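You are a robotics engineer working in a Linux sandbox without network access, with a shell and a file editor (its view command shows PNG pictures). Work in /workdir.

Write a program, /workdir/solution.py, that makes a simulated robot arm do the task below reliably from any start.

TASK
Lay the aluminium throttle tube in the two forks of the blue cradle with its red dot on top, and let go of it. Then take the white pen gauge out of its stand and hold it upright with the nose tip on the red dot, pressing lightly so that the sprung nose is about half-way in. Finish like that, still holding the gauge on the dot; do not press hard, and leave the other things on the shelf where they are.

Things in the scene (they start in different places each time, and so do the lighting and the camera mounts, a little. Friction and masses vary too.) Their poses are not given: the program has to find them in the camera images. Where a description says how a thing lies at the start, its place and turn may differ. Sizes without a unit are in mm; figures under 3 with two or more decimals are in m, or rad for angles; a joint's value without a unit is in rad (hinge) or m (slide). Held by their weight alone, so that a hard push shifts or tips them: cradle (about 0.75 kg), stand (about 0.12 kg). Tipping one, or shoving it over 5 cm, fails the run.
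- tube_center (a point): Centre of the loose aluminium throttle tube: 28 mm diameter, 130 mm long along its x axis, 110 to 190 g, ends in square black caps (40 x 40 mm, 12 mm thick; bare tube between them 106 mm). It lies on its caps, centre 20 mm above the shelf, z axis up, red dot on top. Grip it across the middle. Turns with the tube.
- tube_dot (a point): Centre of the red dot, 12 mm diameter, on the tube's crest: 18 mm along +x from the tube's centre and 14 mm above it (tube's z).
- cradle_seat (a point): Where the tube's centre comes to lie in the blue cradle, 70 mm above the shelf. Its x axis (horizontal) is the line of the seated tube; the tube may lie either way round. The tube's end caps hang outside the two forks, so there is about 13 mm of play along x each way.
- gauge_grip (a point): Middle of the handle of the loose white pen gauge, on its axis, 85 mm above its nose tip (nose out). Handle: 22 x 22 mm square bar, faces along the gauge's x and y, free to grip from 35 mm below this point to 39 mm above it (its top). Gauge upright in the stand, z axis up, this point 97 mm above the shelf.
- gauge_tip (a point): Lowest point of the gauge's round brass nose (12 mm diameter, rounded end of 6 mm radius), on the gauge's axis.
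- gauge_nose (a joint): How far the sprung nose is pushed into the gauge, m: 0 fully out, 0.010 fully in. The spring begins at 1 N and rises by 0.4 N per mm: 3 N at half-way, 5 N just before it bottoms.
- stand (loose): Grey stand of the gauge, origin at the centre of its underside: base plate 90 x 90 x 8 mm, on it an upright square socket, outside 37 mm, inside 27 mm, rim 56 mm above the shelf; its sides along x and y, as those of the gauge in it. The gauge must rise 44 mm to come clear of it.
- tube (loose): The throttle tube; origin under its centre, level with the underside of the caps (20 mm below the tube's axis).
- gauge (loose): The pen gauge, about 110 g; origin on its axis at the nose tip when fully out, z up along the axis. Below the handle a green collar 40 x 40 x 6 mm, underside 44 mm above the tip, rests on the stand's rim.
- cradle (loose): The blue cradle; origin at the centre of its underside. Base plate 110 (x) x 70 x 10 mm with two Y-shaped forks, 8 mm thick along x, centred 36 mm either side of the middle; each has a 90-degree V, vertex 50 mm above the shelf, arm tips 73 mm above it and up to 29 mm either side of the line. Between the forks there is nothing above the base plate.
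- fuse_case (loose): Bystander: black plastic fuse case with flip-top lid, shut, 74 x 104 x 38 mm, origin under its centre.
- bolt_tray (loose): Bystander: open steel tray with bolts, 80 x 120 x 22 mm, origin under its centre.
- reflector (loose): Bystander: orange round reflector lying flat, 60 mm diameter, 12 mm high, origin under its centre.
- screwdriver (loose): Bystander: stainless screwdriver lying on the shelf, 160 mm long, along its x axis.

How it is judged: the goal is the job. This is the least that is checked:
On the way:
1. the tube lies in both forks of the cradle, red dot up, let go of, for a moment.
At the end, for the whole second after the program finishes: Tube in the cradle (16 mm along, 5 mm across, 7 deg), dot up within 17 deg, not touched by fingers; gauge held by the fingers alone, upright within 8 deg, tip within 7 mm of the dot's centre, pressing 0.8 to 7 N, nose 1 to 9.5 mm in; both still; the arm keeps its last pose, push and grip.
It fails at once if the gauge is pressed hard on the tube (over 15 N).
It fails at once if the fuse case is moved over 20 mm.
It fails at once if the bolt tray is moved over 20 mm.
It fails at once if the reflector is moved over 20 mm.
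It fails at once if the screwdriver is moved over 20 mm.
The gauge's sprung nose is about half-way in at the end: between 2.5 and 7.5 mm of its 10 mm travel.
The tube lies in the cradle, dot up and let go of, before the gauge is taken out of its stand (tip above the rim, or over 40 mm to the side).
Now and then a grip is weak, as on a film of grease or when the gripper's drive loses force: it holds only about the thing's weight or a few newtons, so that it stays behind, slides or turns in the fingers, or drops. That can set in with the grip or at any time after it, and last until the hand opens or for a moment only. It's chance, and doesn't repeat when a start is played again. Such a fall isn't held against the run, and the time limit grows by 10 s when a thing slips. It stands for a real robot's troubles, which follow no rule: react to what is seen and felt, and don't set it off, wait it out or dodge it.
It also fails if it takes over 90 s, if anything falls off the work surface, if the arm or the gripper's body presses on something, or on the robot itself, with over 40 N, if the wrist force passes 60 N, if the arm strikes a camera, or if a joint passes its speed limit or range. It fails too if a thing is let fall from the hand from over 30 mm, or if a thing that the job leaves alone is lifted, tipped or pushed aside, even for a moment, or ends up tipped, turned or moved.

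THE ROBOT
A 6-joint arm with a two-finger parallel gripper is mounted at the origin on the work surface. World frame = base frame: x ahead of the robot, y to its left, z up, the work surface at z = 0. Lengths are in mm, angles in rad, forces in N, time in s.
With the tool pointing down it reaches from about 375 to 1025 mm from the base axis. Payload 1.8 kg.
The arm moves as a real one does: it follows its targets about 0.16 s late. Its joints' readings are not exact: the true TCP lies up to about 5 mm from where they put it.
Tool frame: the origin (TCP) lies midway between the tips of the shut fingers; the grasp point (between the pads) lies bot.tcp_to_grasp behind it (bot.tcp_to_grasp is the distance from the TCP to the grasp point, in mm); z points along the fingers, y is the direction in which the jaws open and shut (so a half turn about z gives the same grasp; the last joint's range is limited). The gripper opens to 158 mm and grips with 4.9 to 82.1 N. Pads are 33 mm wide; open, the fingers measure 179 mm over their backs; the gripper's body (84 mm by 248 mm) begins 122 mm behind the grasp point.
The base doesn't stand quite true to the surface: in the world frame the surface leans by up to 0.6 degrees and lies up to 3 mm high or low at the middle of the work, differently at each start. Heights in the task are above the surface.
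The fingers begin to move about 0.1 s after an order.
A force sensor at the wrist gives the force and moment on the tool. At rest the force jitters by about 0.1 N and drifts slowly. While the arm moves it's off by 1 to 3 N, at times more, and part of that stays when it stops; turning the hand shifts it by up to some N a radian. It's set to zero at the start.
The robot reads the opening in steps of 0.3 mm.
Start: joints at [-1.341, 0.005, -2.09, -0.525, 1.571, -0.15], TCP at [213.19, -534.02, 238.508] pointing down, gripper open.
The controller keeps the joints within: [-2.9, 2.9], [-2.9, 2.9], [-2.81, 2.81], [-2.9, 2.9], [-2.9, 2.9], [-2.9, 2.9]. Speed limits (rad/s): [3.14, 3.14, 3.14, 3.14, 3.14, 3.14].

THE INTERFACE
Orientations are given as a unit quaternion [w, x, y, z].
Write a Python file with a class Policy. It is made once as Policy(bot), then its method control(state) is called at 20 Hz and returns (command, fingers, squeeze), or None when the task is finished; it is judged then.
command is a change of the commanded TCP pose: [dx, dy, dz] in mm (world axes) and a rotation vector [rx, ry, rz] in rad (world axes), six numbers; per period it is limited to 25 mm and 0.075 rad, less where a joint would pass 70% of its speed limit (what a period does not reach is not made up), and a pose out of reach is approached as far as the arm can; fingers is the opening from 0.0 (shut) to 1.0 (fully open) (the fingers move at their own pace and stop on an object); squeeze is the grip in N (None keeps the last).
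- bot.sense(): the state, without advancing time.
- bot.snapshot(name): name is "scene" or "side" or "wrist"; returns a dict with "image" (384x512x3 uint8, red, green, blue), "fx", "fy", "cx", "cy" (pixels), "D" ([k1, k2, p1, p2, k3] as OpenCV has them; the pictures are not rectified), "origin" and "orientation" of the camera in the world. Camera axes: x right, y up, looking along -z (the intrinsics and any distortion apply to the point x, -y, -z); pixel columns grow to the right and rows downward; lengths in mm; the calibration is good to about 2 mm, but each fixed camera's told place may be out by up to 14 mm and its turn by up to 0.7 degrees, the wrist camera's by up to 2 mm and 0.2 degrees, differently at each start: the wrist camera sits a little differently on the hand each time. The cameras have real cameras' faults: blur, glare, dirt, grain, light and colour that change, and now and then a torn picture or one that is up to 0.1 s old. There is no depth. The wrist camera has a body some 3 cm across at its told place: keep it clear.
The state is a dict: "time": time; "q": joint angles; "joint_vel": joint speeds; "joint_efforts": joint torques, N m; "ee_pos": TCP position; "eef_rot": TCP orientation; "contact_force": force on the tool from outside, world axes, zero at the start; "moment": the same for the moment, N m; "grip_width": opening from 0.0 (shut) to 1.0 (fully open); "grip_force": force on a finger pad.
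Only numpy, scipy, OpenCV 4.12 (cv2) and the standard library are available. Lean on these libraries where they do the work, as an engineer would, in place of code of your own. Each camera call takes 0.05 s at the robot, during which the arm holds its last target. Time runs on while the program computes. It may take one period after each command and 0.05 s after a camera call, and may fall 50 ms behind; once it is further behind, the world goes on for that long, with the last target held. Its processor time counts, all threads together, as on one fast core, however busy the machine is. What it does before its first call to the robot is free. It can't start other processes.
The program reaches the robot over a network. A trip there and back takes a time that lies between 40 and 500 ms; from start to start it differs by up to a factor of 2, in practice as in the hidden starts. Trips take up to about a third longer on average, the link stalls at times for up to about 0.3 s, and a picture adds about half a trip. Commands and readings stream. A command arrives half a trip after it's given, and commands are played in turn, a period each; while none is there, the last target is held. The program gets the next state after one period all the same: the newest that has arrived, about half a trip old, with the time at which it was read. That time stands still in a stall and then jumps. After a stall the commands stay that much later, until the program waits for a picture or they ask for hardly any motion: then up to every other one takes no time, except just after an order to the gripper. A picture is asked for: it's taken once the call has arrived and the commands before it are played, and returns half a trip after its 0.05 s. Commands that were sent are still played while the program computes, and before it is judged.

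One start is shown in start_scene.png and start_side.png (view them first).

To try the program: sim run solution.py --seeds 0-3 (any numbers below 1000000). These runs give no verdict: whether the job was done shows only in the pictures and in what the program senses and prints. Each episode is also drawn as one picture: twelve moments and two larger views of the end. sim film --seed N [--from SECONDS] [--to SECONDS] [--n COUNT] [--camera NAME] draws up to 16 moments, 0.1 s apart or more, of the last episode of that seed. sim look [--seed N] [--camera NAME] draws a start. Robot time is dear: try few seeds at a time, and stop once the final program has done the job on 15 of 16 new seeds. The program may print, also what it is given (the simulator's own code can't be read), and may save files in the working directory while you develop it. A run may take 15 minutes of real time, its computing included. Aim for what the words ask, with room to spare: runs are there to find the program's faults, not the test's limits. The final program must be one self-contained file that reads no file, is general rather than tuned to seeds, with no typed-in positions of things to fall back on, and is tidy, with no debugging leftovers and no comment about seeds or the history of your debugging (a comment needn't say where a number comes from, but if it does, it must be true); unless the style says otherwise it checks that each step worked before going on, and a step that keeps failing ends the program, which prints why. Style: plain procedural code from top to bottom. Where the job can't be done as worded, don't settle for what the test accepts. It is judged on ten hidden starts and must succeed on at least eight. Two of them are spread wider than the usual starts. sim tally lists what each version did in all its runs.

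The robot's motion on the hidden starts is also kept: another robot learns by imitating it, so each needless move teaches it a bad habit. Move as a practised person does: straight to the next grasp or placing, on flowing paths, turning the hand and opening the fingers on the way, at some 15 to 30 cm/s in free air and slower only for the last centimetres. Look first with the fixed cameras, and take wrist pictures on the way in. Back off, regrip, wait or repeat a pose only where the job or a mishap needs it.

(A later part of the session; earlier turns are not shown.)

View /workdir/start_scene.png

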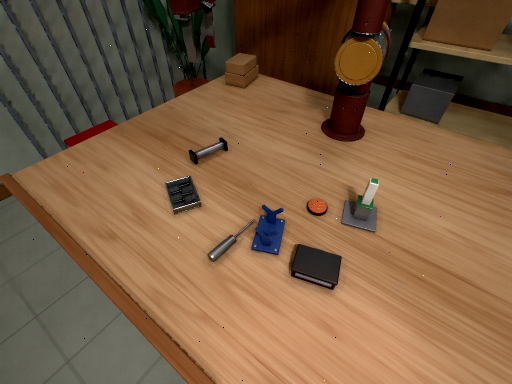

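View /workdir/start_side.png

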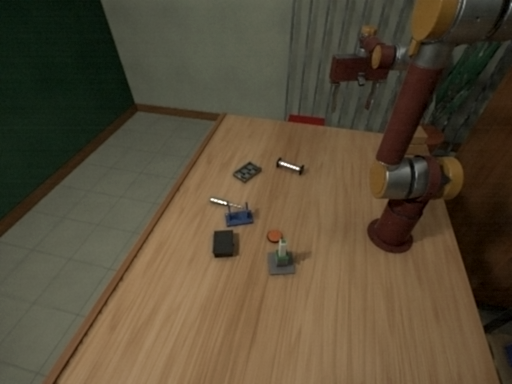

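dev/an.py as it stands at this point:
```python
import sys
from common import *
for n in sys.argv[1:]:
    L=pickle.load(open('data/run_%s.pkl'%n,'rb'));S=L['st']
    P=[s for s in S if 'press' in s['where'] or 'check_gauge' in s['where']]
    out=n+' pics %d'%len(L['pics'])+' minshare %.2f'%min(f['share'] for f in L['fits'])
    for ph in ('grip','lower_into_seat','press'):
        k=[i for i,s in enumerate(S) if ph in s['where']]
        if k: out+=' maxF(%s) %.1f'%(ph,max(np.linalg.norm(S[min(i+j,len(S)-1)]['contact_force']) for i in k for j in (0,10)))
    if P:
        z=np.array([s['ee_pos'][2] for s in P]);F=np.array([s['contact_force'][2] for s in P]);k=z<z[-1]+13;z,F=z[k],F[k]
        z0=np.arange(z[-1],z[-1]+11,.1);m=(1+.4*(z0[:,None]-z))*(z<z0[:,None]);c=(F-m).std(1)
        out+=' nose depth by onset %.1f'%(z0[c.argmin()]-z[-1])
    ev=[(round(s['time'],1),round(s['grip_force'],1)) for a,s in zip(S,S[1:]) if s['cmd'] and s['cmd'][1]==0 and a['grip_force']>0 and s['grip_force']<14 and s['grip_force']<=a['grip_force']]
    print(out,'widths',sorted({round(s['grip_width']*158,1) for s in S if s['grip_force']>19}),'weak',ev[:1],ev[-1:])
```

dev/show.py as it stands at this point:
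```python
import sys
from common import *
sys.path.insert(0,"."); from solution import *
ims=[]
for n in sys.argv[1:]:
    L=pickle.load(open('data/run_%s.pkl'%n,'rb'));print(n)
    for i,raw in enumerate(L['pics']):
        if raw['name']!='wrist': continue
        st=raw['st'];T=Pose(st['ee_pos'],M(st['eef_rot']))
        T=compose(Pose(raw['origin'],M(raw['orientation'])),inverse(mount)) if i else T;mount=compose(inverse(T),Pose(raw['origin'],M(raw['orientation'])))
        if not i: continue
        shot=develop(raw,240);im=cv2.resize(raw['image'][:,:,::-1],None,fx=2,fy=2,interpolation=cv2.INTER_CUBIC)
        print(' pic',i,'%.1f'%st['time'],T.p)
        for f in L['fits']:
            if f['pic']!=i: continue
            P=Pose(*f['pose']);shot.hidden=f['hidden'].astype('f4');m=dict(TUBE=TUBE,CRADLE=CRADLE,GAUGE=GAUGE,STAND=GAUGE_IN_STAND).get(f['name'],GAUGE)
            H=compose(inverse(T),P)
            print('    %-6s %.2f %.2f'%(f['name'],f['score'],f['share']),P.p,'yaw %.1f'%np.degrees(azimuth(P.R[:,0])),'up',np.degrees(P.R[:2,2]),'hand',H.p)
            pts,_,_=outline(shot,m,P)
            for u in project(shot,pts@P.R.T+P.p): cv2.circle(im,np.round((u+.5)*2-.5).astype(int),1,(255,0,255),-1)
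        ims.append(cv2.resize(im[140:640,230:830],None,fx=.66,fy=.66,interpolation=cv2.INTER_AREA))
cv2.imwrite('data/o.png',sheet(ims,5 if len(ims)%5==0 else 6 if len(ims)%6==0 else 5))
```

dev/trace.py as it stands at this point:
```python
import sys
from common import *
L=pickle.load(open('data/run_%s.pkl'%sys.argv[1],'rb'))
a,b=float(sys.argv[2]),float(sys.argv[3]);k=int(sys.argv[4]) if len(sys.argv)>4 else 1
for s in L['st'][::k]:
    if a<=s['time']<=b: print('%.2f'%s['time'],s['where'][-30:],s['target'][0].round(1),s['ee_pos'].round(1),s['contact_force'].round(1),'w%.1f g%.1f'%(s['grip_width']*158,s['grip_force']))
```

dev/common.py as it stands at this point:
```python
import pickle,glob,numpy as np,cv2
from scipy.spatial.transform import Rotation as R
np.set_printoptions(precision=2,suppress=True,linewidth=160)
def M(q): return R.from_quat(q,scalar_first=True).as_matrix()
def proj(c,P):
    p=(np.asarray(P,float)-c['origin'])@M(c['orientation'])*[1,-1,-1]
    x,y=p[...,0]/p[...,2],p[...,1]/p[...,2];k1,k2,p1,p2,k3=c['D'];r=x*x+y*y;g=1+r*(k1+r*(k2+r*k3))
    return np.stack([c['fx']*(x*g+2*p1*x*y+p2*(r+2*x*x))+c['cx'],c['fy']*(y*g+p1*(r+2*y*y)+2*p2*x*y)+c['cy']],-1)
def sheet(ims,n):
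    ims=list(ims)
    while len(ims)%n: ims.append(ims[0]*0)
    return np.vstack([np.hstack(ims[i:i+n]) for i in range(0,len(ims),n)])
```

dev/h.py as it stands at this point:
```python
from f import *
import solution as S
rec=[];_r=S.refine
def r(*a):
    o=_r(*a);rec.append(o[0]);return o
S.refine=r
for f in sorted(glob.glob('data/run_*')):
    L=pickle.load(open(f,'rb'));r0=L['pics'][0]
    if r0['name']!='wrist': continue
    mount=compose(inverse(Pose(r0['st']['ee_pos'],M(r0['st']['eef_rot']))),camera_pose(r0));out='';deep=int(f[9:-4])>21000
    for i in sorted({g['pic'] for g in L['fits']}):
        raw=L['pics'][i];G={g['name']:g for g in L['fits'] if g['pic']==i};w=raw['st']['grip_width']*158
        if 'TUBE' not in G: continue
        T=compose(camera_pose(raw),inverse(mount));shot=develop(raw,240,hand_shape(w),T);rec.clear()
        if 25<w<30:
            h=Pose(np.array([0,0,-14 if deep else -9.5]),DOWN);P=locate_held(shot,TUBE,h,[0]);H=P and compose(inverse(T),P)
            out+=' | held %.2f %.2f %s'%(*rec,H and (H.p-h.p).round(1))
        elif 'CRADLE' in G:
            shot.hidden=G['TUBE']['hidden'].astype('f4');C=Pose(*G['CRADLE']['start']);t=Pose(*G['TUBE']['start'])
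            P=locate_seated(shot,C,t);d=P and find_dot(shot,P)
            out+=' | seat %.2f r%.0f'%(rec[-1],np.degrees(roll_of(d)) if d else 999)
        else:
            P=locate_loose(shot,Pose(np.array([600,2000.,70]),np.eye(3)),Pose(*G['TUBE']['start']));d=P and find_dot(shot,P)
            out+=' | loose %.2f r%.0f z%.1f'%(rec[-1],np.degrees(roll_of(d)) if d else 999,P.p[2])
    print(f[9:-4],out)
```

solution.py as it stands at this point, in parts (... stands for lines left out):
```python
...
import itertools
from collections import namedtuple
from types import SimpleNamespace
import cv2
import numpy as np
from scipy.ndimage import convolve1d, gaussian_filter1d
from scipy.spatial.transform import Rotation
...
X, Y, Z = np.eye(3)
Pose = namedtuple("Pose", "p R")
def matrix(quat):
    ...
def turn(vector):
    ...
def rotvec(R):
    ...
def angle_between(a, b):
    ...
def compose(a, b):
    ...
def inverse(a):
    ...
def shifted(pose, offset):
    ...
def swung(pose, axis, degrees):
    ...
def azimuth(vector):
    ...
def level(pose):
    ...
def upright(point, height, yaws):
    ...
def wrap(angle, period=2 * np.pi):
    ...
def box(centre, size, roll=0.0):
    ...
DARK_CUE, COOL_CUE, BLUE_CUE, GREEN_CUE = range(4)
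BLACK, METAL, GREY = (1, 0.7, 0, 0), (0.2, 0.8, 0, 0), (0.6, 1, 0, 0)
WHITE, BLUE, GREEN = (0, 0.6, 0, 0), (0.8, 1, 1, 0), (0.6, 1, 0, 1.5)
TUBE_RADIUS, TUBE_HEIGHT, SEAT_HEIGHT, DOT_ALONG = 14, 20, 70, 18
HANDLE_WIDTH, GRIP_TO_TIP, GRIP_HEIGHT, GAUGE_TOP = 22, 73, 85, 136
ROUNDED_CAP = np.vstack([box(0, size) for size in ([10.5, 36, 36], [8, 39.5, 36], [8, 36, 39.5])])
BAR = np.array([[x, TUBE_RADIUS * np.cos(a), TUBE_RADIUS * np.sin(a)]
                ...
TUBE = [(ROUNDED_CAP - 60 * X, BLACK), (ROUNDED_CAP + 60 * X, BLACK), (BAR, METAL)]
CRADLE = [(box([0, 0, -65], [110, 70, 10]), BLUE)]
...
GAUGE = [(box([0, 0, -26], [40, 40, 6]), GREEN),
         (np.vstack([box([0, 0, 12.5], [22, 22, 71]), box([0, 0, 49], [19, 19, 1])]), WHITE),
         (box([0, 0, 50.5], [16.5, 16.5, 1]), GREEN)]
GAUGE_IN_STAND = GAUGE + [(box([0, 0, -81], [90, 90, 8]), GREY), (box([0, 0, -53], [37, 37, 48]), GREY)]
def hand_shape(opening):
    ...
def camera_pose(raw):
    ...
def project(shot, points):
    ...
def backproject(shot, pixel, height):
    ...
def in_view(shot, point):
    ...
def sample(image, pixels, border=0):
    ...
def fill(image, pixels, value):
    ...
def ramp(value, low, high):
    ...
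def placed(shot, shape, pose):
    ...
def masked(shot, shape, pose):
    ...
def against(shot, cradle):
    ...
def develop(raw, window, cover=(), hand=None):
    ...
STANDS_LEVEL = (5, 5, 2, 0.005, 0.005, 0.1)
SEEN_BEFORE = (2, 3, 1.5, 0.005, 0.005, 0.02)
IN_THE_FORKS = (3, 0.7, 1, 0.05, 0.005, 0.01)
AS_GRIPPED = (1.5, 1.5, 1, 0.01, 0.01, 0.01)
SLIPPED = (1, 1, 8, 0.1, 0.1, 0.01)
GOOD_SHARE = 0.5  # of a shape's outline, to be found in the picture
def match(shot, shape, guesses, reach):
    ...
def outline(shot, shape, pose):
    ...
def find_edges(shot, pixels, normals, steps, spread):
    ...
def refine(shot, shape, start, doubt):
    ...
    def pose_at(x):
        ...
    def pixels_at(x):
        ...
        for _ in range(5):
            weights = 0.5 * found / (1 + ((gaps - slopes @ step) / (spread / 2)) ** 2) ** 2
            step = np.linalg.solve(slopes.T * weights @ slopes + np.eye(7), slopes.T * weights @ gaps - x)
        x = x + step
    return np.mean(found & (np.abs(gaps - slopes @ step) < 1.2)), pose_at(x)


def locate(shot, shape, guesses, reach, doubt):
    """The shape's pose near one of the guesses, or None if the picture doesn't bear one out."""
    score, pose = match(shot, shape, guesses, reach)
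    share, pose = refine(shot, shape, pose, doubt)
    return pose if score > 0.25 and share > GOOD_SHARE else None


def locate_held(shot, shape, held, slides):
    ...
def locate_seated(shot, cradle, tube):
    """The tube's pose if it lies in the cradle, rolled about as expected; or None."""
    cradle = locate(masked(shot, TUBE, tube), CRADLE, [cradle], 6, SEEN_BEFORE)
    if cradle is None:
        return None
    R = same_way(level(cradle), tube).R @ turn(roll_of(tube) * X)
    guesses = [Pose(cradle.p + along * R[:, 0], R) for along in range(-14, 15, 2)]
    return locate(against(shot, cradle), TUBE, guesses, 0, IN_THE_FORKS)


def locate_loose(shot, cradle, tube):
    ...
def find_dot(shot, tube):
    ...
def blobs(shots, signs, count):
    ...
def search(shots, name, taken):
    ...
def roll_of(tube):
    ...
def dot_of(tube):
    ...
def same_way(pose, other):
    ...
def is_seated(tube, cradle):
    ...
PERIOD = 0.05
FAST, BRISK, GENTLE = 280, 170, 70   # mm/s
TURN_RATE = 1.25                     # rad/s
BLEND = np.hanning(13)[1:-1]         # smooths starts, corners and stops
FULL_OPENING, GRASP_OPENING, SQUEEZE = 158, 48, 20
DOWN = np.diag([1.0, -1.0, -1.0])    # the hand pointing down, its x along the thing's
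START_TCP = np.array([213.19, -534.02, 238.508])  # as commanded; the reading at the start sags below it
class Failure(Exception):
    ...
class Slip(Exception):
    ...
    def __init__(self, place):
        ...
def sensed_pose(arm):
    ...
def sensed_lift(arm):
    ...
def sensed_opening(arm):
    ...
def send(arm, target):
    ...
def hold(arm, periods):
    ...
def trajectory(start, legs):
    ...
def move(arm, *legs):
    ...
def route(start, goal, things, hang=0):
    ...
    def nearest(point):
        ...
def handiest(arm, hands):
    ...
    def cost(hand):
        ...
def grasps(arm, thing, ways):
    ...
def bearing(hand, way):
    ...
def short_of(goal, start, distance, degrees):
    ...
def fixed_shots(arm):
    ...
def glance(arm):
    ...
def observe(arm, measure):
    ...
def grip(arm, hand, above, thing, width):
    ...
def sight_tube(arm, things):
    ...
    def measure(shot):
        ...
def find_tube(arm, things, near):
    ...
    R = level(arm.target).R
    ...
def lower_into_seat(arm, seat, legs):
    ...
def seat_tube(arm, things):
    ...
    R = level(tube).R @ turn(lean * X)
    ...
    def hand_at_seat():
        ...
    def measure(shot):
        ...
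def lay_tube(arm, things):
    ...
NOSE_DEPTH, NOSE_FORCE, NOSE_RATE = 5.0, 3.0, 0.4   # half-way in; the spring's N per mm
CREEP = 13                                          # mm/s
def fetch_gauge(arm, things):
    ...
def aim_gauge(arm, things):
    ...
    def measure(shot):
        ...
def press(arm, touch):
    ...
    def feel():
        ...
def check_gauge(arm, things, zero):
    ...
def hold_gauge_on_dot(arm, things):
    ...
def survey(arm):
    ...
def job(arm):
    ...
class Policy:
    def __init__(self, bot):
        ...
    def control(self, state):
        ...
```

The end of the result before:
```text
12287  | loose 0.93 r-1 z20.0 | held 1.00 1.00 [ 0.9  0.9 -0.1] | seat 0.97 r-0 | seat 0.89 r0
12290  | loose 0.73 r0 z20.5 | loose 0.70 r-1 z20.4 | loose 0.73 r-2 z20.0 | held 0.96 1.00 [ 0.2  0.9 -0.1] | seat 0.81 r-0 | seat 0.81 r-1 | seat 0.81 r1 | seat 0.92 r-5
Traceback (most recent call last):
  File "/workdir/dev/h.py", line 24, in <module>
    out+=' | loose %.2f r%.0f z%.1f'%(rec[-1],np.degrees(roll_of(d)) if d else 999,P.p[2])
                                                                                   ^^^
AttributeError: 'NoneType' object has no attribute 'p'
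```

```bash
cd /workdir/dev; sed -i 's/999,P.p\[2\])/999,P.p[2] if P else 0)/' h.py; python3 h.py
```

```text
12287  | loose 0.93 r-1 z20.0 | held 1.00 1.00 [ 0.9  0.9 -0.1] | seat 0.97 r-0 | seat 0.89 r0
12290  | loose 0.73 r0 z20.5 | loose 0.70 r-1 z20.4 | loose 0.73 r-2 z20.0 | held 0.96 1.00 [ 0.2  0.9 -0.1] | seat 0.81 r-0 | seat 0.81 r-1 | seat 0.81 r1 | seat 0.92 r-5
12291  | loose 0.16 r999 z0.0 | held 0.99 0.99 [-1.1 -0.1  0.2] | seat 0.94 r1 | seat 0.71 r1
12292  | loose 0.87 r1 z20.9 | held 0.89 0.76 [-0.3 -0.   0.2] | seat 0.91 r2 | seat 0.95 r3
14230  | loose 0.92 r3 z21.0 | loose 0.95 r3 z20.8 | loose 0.69 r3 z21.1 | held 0.91 0.94 [-0.4  1.3  0.1] | seat 0.92 r37 | seat 0.93 r-1 | seat 0.89 r2
14438  | loose 0.73 r1 z22.1 | held 0.93 0.74 [-0.4 -0.9  0.2] | seat 0.89 r1 | seat 0.81 r1
14527  | loose 0.96 r1 z18.3 | loose 0.94 r0 z18.5 | loose 0.99 r1 z18.7 | held 0.97 0.88 [-2.9  1.1  0.3] | seat 0.93 r3 | seat 0.96 r4
14998  | loose 0.73 r3 z21.6 | held 0.97 1.00 [ 0.9  0.1 -0.1] | seat 0.98 r-0 | seat 0.96 r-3
21386  | loose 1.00 r-0 z19.6 | held 0.91 0.97 [-0.5  0.3 -0.1] | seat 0.96 r-3
21387  | loose 0.97 r-0 z18.7 | held 0.97 0.67 [-2.1  0.6  0.1] | seat 0.99 r-1
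23117  | loose 0.87 r1 z21.0 | loose 0.87 r0 z21.4 | held 0.93 0.70 [-1.4  0.   0.2] | seat 0.89 r2 | seat 0.93 r3
23118  | loose 0.17 r999 z0.0 | loose 0.10 r999 z0.0 | loose 1.00 r1 z21.9 | held 0.97 0.97 [-1.5 -0.   0.1] | seat 0.96 r2 | seat 0.77 r2
25466  | loose 0.96 r1 z18.5 | held 0.96 0.73 [-1.6  1.2  0.2] | seat 0.92 r2 | seat 0.84 r4
25467  | loose 0.94 r3 z20.9 | held 0.90 0.94 [-0.2  1.3 -0. ] | seat 0.90 r-1 | seat 0.47 r999 | seat 0.48 r999 | seat 0.87 r0
25468  | loose 0.99 r-0 z22.1 | held 1.00 0.99 [-0.9  1.6  0.1] | seat 0.98 r-2 | seat 0.86 r-4
25470  | loose 0.70 r-0 z20.5 | held 0.85 0.75 [ 2.   0.8 -0. ] | seat 0.81 r-1 | seat 0.91 r-5
27005  | loose 0.90 r1 z20.4 | loose 0.94 r1 z20.1 | held 0.96 0.96 [-0.7  0.8  0.1] | seat 0.95 r-3 | seat 0.63 r-5
27008  | loose 0.84 r-3 z27.9 | held 0.71 0.65 [-5.2 -1.7  0. ] | held 0.71 0.65 [-5.2 -1.7 -0. ] | held 0.71 0.65 [-5.2 -1.7 -0. ]
7997  | loose 0.93 r-0 z21.3 | held 0.97 0.99 [-0.4 -0.9  0.1] | seat 0.95 r-2 | seat 0.85 r-2
7998  | loose 1.00 r-0 z19.9 | held 0.92 0.99 [-0.7  0.2 -0.1] | seat 0.96 r-2 | seat 0.91 r-2
8001  | loose 1.00 r-0 z18.5 | held 0.95 0.70 [-2.4  0.5  0.1] | seat 0.96 r-2 | seat 0.92 r-3
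8002  | loose 0.80 r-1 z21.0 | held 0.99 0.73 [-0.4  0.6 -0.1] | seat 0.82 r-2 | seat 0.62 r-6
```

```bash
cd /workdir; python3 - <<'E'
def rep(a,b):
    global s
    assert a in s,a
    s=s.replace(a,b)
s=open('solution.py').read()
rep("def locate(shot, shape, guesses, reach, doubt):","def locate(shot, shape, guesses, reach, doubt, least_share=GOOD_SHARE):")
rep("score > 0.25 and share > GOOD_SHARE","score > 0.2 and share > least_share")
rep("guesses, 0, IN_THE_FORKS)","guesses, 0, IN_THE_FORKS, least_share=0.35)")
open('solution.py','w').write(s)
E
cd dev; sed -i "s/Pose(np.array(\[600,2000.,70\]),np.eye(3))/Pose(np.array([750,0.,70]),np.eye(3))/" h.py; python3 h.py | grep -e ^12291 -e ^23118 -e ^25467; cd ..
cat solution.py dev/tail.py > dev/try.py; sim run dev/try.py --seeds 15-22 | tee data/last.txt | grep -v -e drawn -e printed -e pkl; python3 dev/an.py $(grep -o 'run_[0-9]*' data/last.txt | cut -c5-)
```

```text
12291  | loose 0.90 r1 z21.1 | held 0.99 0.99 [-1.1 -0.1  0.2] | seat 0.94 r1 | seat 0.71 r1
23118  | loose 0.86 r0 z20.6 | loose 0.10 r999 z0.0 | loose 1.00 r1 z21.9 | held 0.97 0.97 [-1.5 -0.   0.1] | seat 0.96 r2 | seat 0.77 r2
25467  | loose 0.94 r3 z20.9 | held 0.90 0.94 [-0.2  1.3 -0. ] | seat 0.90 r-1 | seat 0.47 r-0 | seat 0.48 r-1 | seat 0.87 r0
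seed 15: ran (28.9 s, 1.18 s of it while the program computed)
  peaks (forces smoothed over 0.04 s; joint_speed as a share of its limit): {'wrist_N': 17.93, 'joint_speed': 0.43}
    Gauge 0.4 mm from the dot, 0.1 deg from upright, pressing 2.7 N; dot 1 deg from the top.
    Done.
seed 16: ran (21.37 s, 2.33 s of it while the program computed)
  peaks (forces smoothed over 0.04 s; joint_speed as a share of its limit): {'wrist_N': 2.16, 'joint_speed': 0.17}
    The tube isn't where expected; looking for it.
    The tube isn't where expected; looking for it.
    Stopped: the tube can't be found.
seed 17: ran (30.08 s, 1.23 s of it while the program computed)
  peaks (forces smoothed over 0.04 s; joint_speed as a share of its limit): {'wrist_N': 15.8, 'joint_speed': 0.22}
    Gauge 2.1 mm from the dot, 0.6 deg from upright, pressing 3.0 N; dot 0 deg from the top.
    Done.
seed 18: ran (28.14 s, 1.2 s of it while the program computed)
  peaks (forces smoothed over 0.04 s; joint_speed as a share of its limit): {'wrist_N': 14.24, 'joint_speed': 0.26}
    Gauge 1.4 mm from the dot, 0.4 deg from upright, pressing 2.9 N; dot 1 deg from the top.
    Done.
seed 19: ran (28.62 s, 1.32 s of it while the program computed)
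  peaks (forces smoothed over 0.04 s; joint_speed as a share of its limit): {'wrist_N': 20.24, 'joint_speed': 0.34}
    Gauge 1.7 mm from the dot, 0.2 deg from upright, pressing 3.3 N; dot 1 deg from the top.
    Done.
seed 20: ran (27.79 s, 1.45 s of it while the program computed)
  peaks (forces smoothed over 0.04 s; joint_speed as a share of its limit): {'wrist_N': 21.46, 'joint_speed': 0.5}
    Gauge 0.4 mm from the dot, 0.1 deg from upright, pressing 3.2 N; dot 2 deg from the top.
    Done.
seed 21: ran (28.11 s, 1.19 s of it while the program computed)
  peaks (forces smoothed over 0.04 s; joint_speed as a share of its limit): {'wrist_N': 13.46, 'joint_speed': 0.5}
    Gauge 0.1 mm from the dot, 0.0 deg from upright, pressing 3.2 N; dot 1 deg from the top.
    Done.
seed 22: ran (25.23 s, 1.22 s of it while the program computed)
  peaks (forces smoothed over 0.04 s; joint_speed as a share of its limit): {'wrist_N': 14.67, 'joint_speed': 0.38}
    Gauge 1.1 mm from the dot, 0.2 deg from upright, pressing 3.0 N; dot 3 deg from the top.
    Done.
8 run
31294 pics 9 minshare 0.67 maxF(grip) 4.7 maxF(lower_into_seat) 19.4 maxF(press) 4.0 nose depth by onset 4.6 widths [22.0, 27.7] weak [] []
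31297 pics 22 minshare 0.06 widths [] weak [] []
31298 pics 9 minshare 0.69 maxF(grip) 5.3 maxF(lower_into_seat) 16.7 maxF(press) 3.7 nose depth by onset 7.5 widths [22.0, 27.7] weak [(10.3, 9.4)] [(22.4, 7.0)]
31299 pics 9 minshare 0.79 maxF(grip) 3.4 maxF(lower_into_seat) 14.1 maxF(press) 2.9 nose depth by onset 4.9 widths [22.0, 27.7] weak [] []
1158 pics 9 minshare 0.83 maxF(grip) 5.1 maxF(lower_into_seat) 20.3 maxF(press) 2.4 nose depth by onset 5.2 widths [22.0, 27.7] weak [] []
1269 pics 9 minshare 0.90 maxF(grip) 4.9 maxF(lower_into_seat) 22.4 maxF(press) 6.1 nose depth by onset 5.2 widths [22.0, 27.7] weak [(18.9, 12.3)] [(19.5, 9.6)]
1418 pics 9 minshare 0.83 maxF(grip) 5.5 maxF(lower_into_seat) 14.2 maxF(press) 2.5 nose depth by onset 5.5 widths [22.0, 27.7] weak [] []
1820 pics 9 minshare 0.73 maxF(grip) 4.9 maxF(lower_into_seat) 15.1 maxF(press) 3.2 nose depth by onset 4.8 widths [22.0, 27.7] weak [] []
```

```bash
cd /workdir; python3 dev/show.py 31297 23118 | cut -c1-110 | head -50; python3 dev/trace.py 31298 19 30 3 | cut -c1-150; python3 - <<'E'
import sys;sys.path.insert(0,'dev')
from common import *
L=pickle.load(open('data/run_31297.pkl','rb'));P=L['pics']
cv2.imwrite('data/o2.png',sheet([P[i]['image'][:,:,::-1] for i in (1,2,3,6,7,8)],3))
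E
```

View /workdir/data/o2.png

View /workdir/data/o.png

```text
31297
 pic 7 7.0 [735.35 -34.25 114.14]
    TUBE   0.48 0.21 [674.47 -35.    19.94] yaw 13.5 up [0.02 0.  ] hand [-58.3  -18.03  94.11]
 pic 8 7.4 [735.97 -33.8  113.59]
    TUBE   0.49 0.22 [674.62 -34.61  19.95] yaw 13.3 up [0.01 0.  ] hand [-58.62 -18.18  93.63]
 pic 9 8.7 [713.36 -40.75 125.93]
    TUBE   0.46 0.06 [705.34 -27.52  20.03] yaw 5.4 up [ 0. -0.] hand [ -3.65 -15.14 105.88]
 pic 10 10.1 [701.11 -46.53 177.85]
 pic 13 12.6 [667.   -37.07 115.62]
    TUBE   0.49 0.27 [672.26 -40.28  20.01] yaw 27.2 up [0.01 0.01] hand [ 4.24  4.12 95.62]
 pic 14 13.1 [666.16 -34.77 113.61]
    TUBE   0.53 0.28 [673.1  -40.32  19.98] yaw 19.1 up [0. 0.] hand [ 5.62  6.87 93.63]
 pic 15 14.4 [642.34 -39.56 125.8 ]
    TUBE   0.51 0.36 [666.4  -42.07  20.03] yaw 26.8 up [-0.    0.01] hand [ 22.84   7.39 105.81]
 pic 16 15.7 [629.09 -43.67 176.78]
 pic 19 18.1 [666.64 -37.51 113.96]
    TUBE   0.52 0.35 [674.63 -43.92  19.95] yaw 23.4 up [-0.01 -0.  ] hand [ 6.55  7.95 94.  ]
 pic 20 18.6 [667.53 -35.7  113.59]
    TUBE   0.53 0.38 [677.62 -39.32  19.72] yaw 19.1 up [-0. -0.] hand [ 9.11  5.63 93.87]
 pic 21 19.9 [644.03 -40.53 125.97]
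    TUBE   0.51 0.28 [672.86 -41.86  19.95] yaw 25.8 up [-0.01 -0.  ] hand [ 27.71   7.21 106.08]
23118
 pic 3 6.6 [400.03 380.47 114.2 ]
    TUBE   0.78 0.83 [389.01 388.81  20.02] yaw 59.9 up [-0.01 -0.02] hand [  0.21 -13.79  94.18]
 pic 4 11.0 [480.79 189.54  96.39]
    TUBE   0.00 0.00 [480.84 189.55 110.39] yaw -161.6 up [0.16 0.05] hand [ -0.  -0. -14.]
    TUBE   0.00 0.00 [482.24 190.02 109.72] yaw -161.6 up [40.51 13.45] hand [  1.49  -0.   -13.34]
 pic 5 13.0 [437.26 173.37 176.3 ]
 pic 6 14.8 [439.17 279.31 112.82]
    TUBE   0.79 0.91 [440.77 279.03  21.82] yaw 37.4 up [0.04 0.03] hand [ 1.43  1.24 91.  ]
 pic 7 18.8 [482.99 188.22  96.99]
    TUBE   0.62 0.79 [481.51 187.8  110.79] yaw -162.1 up [0.68 0.24] hand [ -1.57  -0.06 -13.79]
    TUBE   0.15 0.78 [481.13 187.74 108.08] yaw -162.2 up [1.65 0.53] hand [ -1.94  -0.12 -11.09]
    CRADLE 0.66 0.99 [512.55 107.39  68.  ] yaw 16.8 up [0.02 0.04] hand [ 2.93 86.   29.01]
 pic 8 22.9 [510.6  106.89 158.45]
    CRADLE 0.40 0.82 [510.72 106.53  67.8 ] yaw 17.2 up [-0.02  0.04] hand [ 0.03  0.44 90.64]
    TUBE   0.52 0.88 [517.1  108.37  68.49] yaw -163.0 up [ 0.37 -1.08] hand [ 6.68  0.53 89.96]
 pic 9 26.1 [ 557.15 -400.05  173.75]
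    STAND  0.78 0.98 [ 553.08 -380.59   83.84] yaw 66.4 up [ 0.22 -0.  ] hand [ -9.82 -17.34  89.9 ]
 pic 10 31.5 [461.76  44.42 199.83]
    GAUGE  0.64 1.00 [462.19  44.19 211.34] yaw 66.4 up [-0.81  0.12] hand [  0.53   0.01 -11.51]
    GAUGE  0.00 1.00 [461.59  44.51 208.85] yaw 66.4 up [-1.33  0.29] hand [-0.15 -0.04 -9.02]
    CRADLE 0.57 1.00 [513.61 108.16  67.82] yaw 16.9 up [ 0.05 -0.02] hand [ 21.43 -78.83 132.3 ]
    TUBE   0.68 0.75 [517.   108.64  67.51] yaw -163.1 up [-0.17  0.61] hand [ 24.34 -80.63 132.62]
 pic 11 38.0 [498.5  104.1  139.68]
    GAUGE  0.56 1.00 [498.93 103.8  151.07] yaw 66.5 up [0.06 0.06] hand [  0.41   0.12 -11.4 ]
    GAUGE  0.24 1.00 [498.7  103.79 150.26] yaw 66.5 up [0.01 0.3 ] hand [  0.22   0.22 -10.58]
19.07 e_on_dot/fetch_gauge/grip/move [ 372.7 -372.3   94.4] [ 378.7 -378.8  171.5] [-0.3 -0.6  1. ] w48.0 g0.0
19.18 e_on_dot/fetch_gauge/grip/move [ 372.7 -372.3   80. ] [ 377.  -376.9  162.4] [-0.  -0.6  1.2] w48.0 g0.0
19.38 e_on_dot/fetch_gauge/grip/move [ 372.7 -372.3   74. ] [ 374.6 -374.5  140.8] [-0.2 -0.6  1.6] w48.0 g0.0
19.49 e_on_dot/fetch_gauge/grip/move [ 372.7 -372.3   72.7] [ 373.4 -373.   123. ] [-0.6  0.5 -0.5] w48.0 g0.0
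19.62 e_on_dot/fetch_gauge/grip/hold [ 372.7 -372.3   72.7] [ 372.9 -372.7  102.2] [-0.  -0.1 -0.3] w48.0 g0.0
19.80 e_on_dot/fetch_gauge/grip/hold [ 372.7 -372.3   72.7] [ 372.6 -372.4   82.4] [-0.4  0.  -1.1] w48.0 g0.0
19.94 e_on_dot/fetch_gauge/grip/hold [ 372.7 -372.3   72.7] [ 372.8 -372.5   75.3] [-0.7 -0.1 -0.8] w48.0 g0.0
20.12 e_on_dot/fetch_gauge/grip/hold [ 372.7 -372.3   72.7] [ 373.  -372.8   73.4] [-1.  -0.1 -0.2] w43.2 g0.0
20.25 _gauge_on_dot/fetch_gauge/move [ 372.7 -372.3   72.7] [ 373.1 -372.8   73.3] [-0.8 -0.   0.1] w22.0 g19.9
20.43 _gauge_on_dot/fetch_gauge/move [ 372.7 -372.3   74.3] [ 373.1 -372.8   73.3] [-1.1  0.4  2. ] w22.0 g19.9
20.58 _gauge_on_dot/fetch_gauge/move [ 372.7 -372.3   81.2] [ 373.1 -372.8   73.3] [-1.5  0.7  3.5] w22.0 g19.9
20.72 _gauge_on_dot/fetch_gauge/move [ 372.7 -372.3   96.7] [ 373.1 -372.8   73.3] [-1.9  1.1  4.8] w22.0 g19.9
20.85 _gauge_on_dot/fetch_gauge/move [ 372.7 -372.3  119.4] [ 373.1 -372.8   73.3] [-2.   1.2  5.5] w22.0 g19.9
20.99 _gauge_on_dot/fetch_gauge/move [ 372.7 -372.3  144.8] [ 373.1 -372.8   73.3] [-2.   1.1  5.4] w22.0 g19.9
21.18 _gauge_on_dot/fetch_gauge/move [ 373.2 -371.7  169.8] [ 370.4 -368.7   74.9] [-0.5 -0.3 -3.2] w22.0 g19.9
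21.32 _gauge_on_dot/fetch_gauge/move [ 379.1 -363.4  189.1] [ 370.4 -369.    88.9] [-0.5 -0.4 -1.2] w22.0 g19.9
21.48 _gauge_on_dot/fetch_gauge/move [ 396.1 -339.6  196.9] [ 370.9 -369.7  111.6] [-0.7  0.2 -1.7] w22.0 g19.9
21.63 _gauge_on_dot/fetch_gauge/move [ 419.7 -306.5  197.7] [ 371.1 -370.   136.5] [-0.4  0.1 -1.4] w22.0 g19.9
21.77 _gauge_on_dot/fetch_gauge/move [ 444.1 -272.3  197.7] [ 371.1 -370.1  158.8] [-1.3 -0.2 -1.4] w22.0 g19.9
21.91 _gauge_on_dot/fetch_gauge/move [ 468.5 -238.1  197.7] [ 373.1 -367.6  179.6] [-1.9 -0.7 -0.6] w22.0 g19.9
22.08 _gauge_on_dot/fetch_gauge/move [ 491.4 -206.1  197.7] [ 389.6 -345.5  193.1] [-1.  -1.1 -0.2] w22.0 g19.9
22.23 _gauge_on_dot/fetch_gauge/move [ 506.  -185.6  197.7] [ 412.2 -315.   195.9] [-1.  -0.3 -1.2] w22.0 g19.9
22.37 _gauge_on_dot/fetch_gauge/move [ 510.1 -180.   197.7] [ 433.2 -284.6  195.7] [-0.9 -0.1 -1.8] w22.0 g15.1
22.43 /aim_gauge/observe/glance/hold [ 510.2 -179.8  197.7] [ 443.6 -269.2  196.4] [-0.7  0.1 -1.6] w22.0 g7.0
22.68 hold_gauge_on_dot/press [ 510.3 -179.6  197.7] [ 482.1 -216.3  198.1] [ 0.1  0.9 -1.2] w22.0 g20.0
23.70 hold_gauge_on_dot/press [ 513.8 -174.6  196.1] [ 510.  -179.6  197.5] [-0.4 -0.1 -1. ] w22.0 g20.0
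23.94 hold_gauge_on_dot/press [ 526.8 -155.8  190.2] [ 510.  -179.6  197.5] [-0.5 -0.1 -1.2] w22.0 g20.0
24.03 hold_gauge_on_dot/press [ 542.5 -133.   180.7] [ 510.  -179.6  197.5] [-0.4 -0.2 -1.1] w22.0 g20.0
24.23 hold_gauge_on_dot/press [ 549.4 -123.1  170.4] [ 510.7 -178.1  196.9] [-1.1 -1.3 -0.9] w22.0 g20.0
24.39 hold_gauge_on_dot/press [ 550.  -122.1  161.4] [ 519.1 -167.2  193.9] [-0.9 -1.9 -0.6] w22.0 g20.0
24.54 hold_gauge_on_dot/press [ 550.  -122.1  156.2] [ 534.1 -145.2  186.1] [-0.7  0.  -1. ] w22.0 g20.0
24.68 hold_gauge_on_dot/press [ 550.  -122.1  153.8] [ 544.9 -128.8  177. ] [ 0.1  0.8 -1.2] w22.0 g20.0
24.82 hold_gauge_on_dot/press [ 550.  -122.1  151.9] [ 552.1 -123.9  170.3] [ 0.4 -0.  -0.6] w22.0 g20.0
24.93 hold_gauge_on_dot/press [ 550.  -122.1  149.9] [ 552.3 -123.2  163.6] [-0.8  0.  -1.1] w22.0 g20.0
25.12 hold_gauge_on_dot/press [ 550.  -122.1  148. ] [ 550.6 -122.6  156.4] [-0.5  0.3 -1.1] w22.0 g20.0
25.25 hold_gauge_on_dot/press [ 550.  -122.1  146. ] [ 550.6 -122.6  154.5] [-0.  -0.1 -0.8] w22.0 g20.0
25.42 hold_gauge_on_dot/press [ 550.  -122.1  144.1] [ 550.3 -122.5  152.1] [-0.8  0.1 -0.1] w22.0 g20.0
25.59 hold_gauge_on_dot/press [ 550.  -122.1  142.1] [ 550.6 -122.6  150.1] [-0.7  0.1  1. ] w22.0 g20.0
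25.71 hold_gauge_on_dot/press [ 550.  -122.1  144.1] [ 550.6 -122.6  148.5] [-1.  -0.1  1.5] w22.0 g20.0
25.88 hold_gauge_on_dot/press [ 550.  -122.1  145.8] [ 550.6 -122.7  146.3] [-1.  -0.2  2.2] w22.0 g20.0
26.04 hold_gauge_on_dot/press [ 550.  -122.1  144.5] [ 550.6 -122.6  144.2] [-0.3 -0.1  3.2] w22.0 g20.0
26.13 hold_gauge_on_dot/press [ 550.  -122.1  144.5] [ 550.6 -122.5  143.3] [ 0.2 -0.9  3. ] w22.0 g20.0
26.31 hold_gauge_on_dot/press [ 550.  -122.1  144.5] [ 550.6 -122.5  143.4] [-0.4 -0.7  3.3] w22.0 g20.0
26.49 hold_gauge_on_dot/press [ 550.  -122.1  145.2] [ 550.2 -122.2  143.1] [ 0.  -0.3  3.6] w22.0 g20.0
26.64 hold_gauge_on_dot/press [ 550.  -122.1  144.6] [ 549.9 -122.   143.6] [ 0.3 -0.5  3.5] w22.0 g20.0
26.77 hold_gauge_on_dot/press [ 550.  -122.1  144.6] [ 549.8 -121.9  143.9] [ 0.2 -0.4  3.3] w22.0 g20.0
26.93 hold_gauge_on_dot/press [ 550.  -122.1  144.6] [ 549.3 -121.7  144.3] [ 0.4 -0.3  3. ] w22.0 g20.0
27.07 hold_gauge_on_dot/press [ 550.  -122.1  144.6] [ 549.2 -121.6  144.4] [ 0.3 -0.4  2.8] w22.0 g20.0
27.22 on_dot/check_gauge/glance/hold [ 550.  -122.1  144.6] [ 549.2 -121.6  144.4] [ 0.2 -0.2  2.9] w22.0 g20.0
27.38 _gauge_on_dot/check_gauge/hold [ 550.  -122.1  144.6] [ 549.2 -121.6  144.4] [ 0.1 -0.3  3. ] w22.0 g20.0
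28.36 _gauge_on_dot/check_gauge/hold [ 550.  -122.1  144.6] [ 549.5 -121.7  144.7] [-1.4  0.3  3. ] w22.0 g20.0
```

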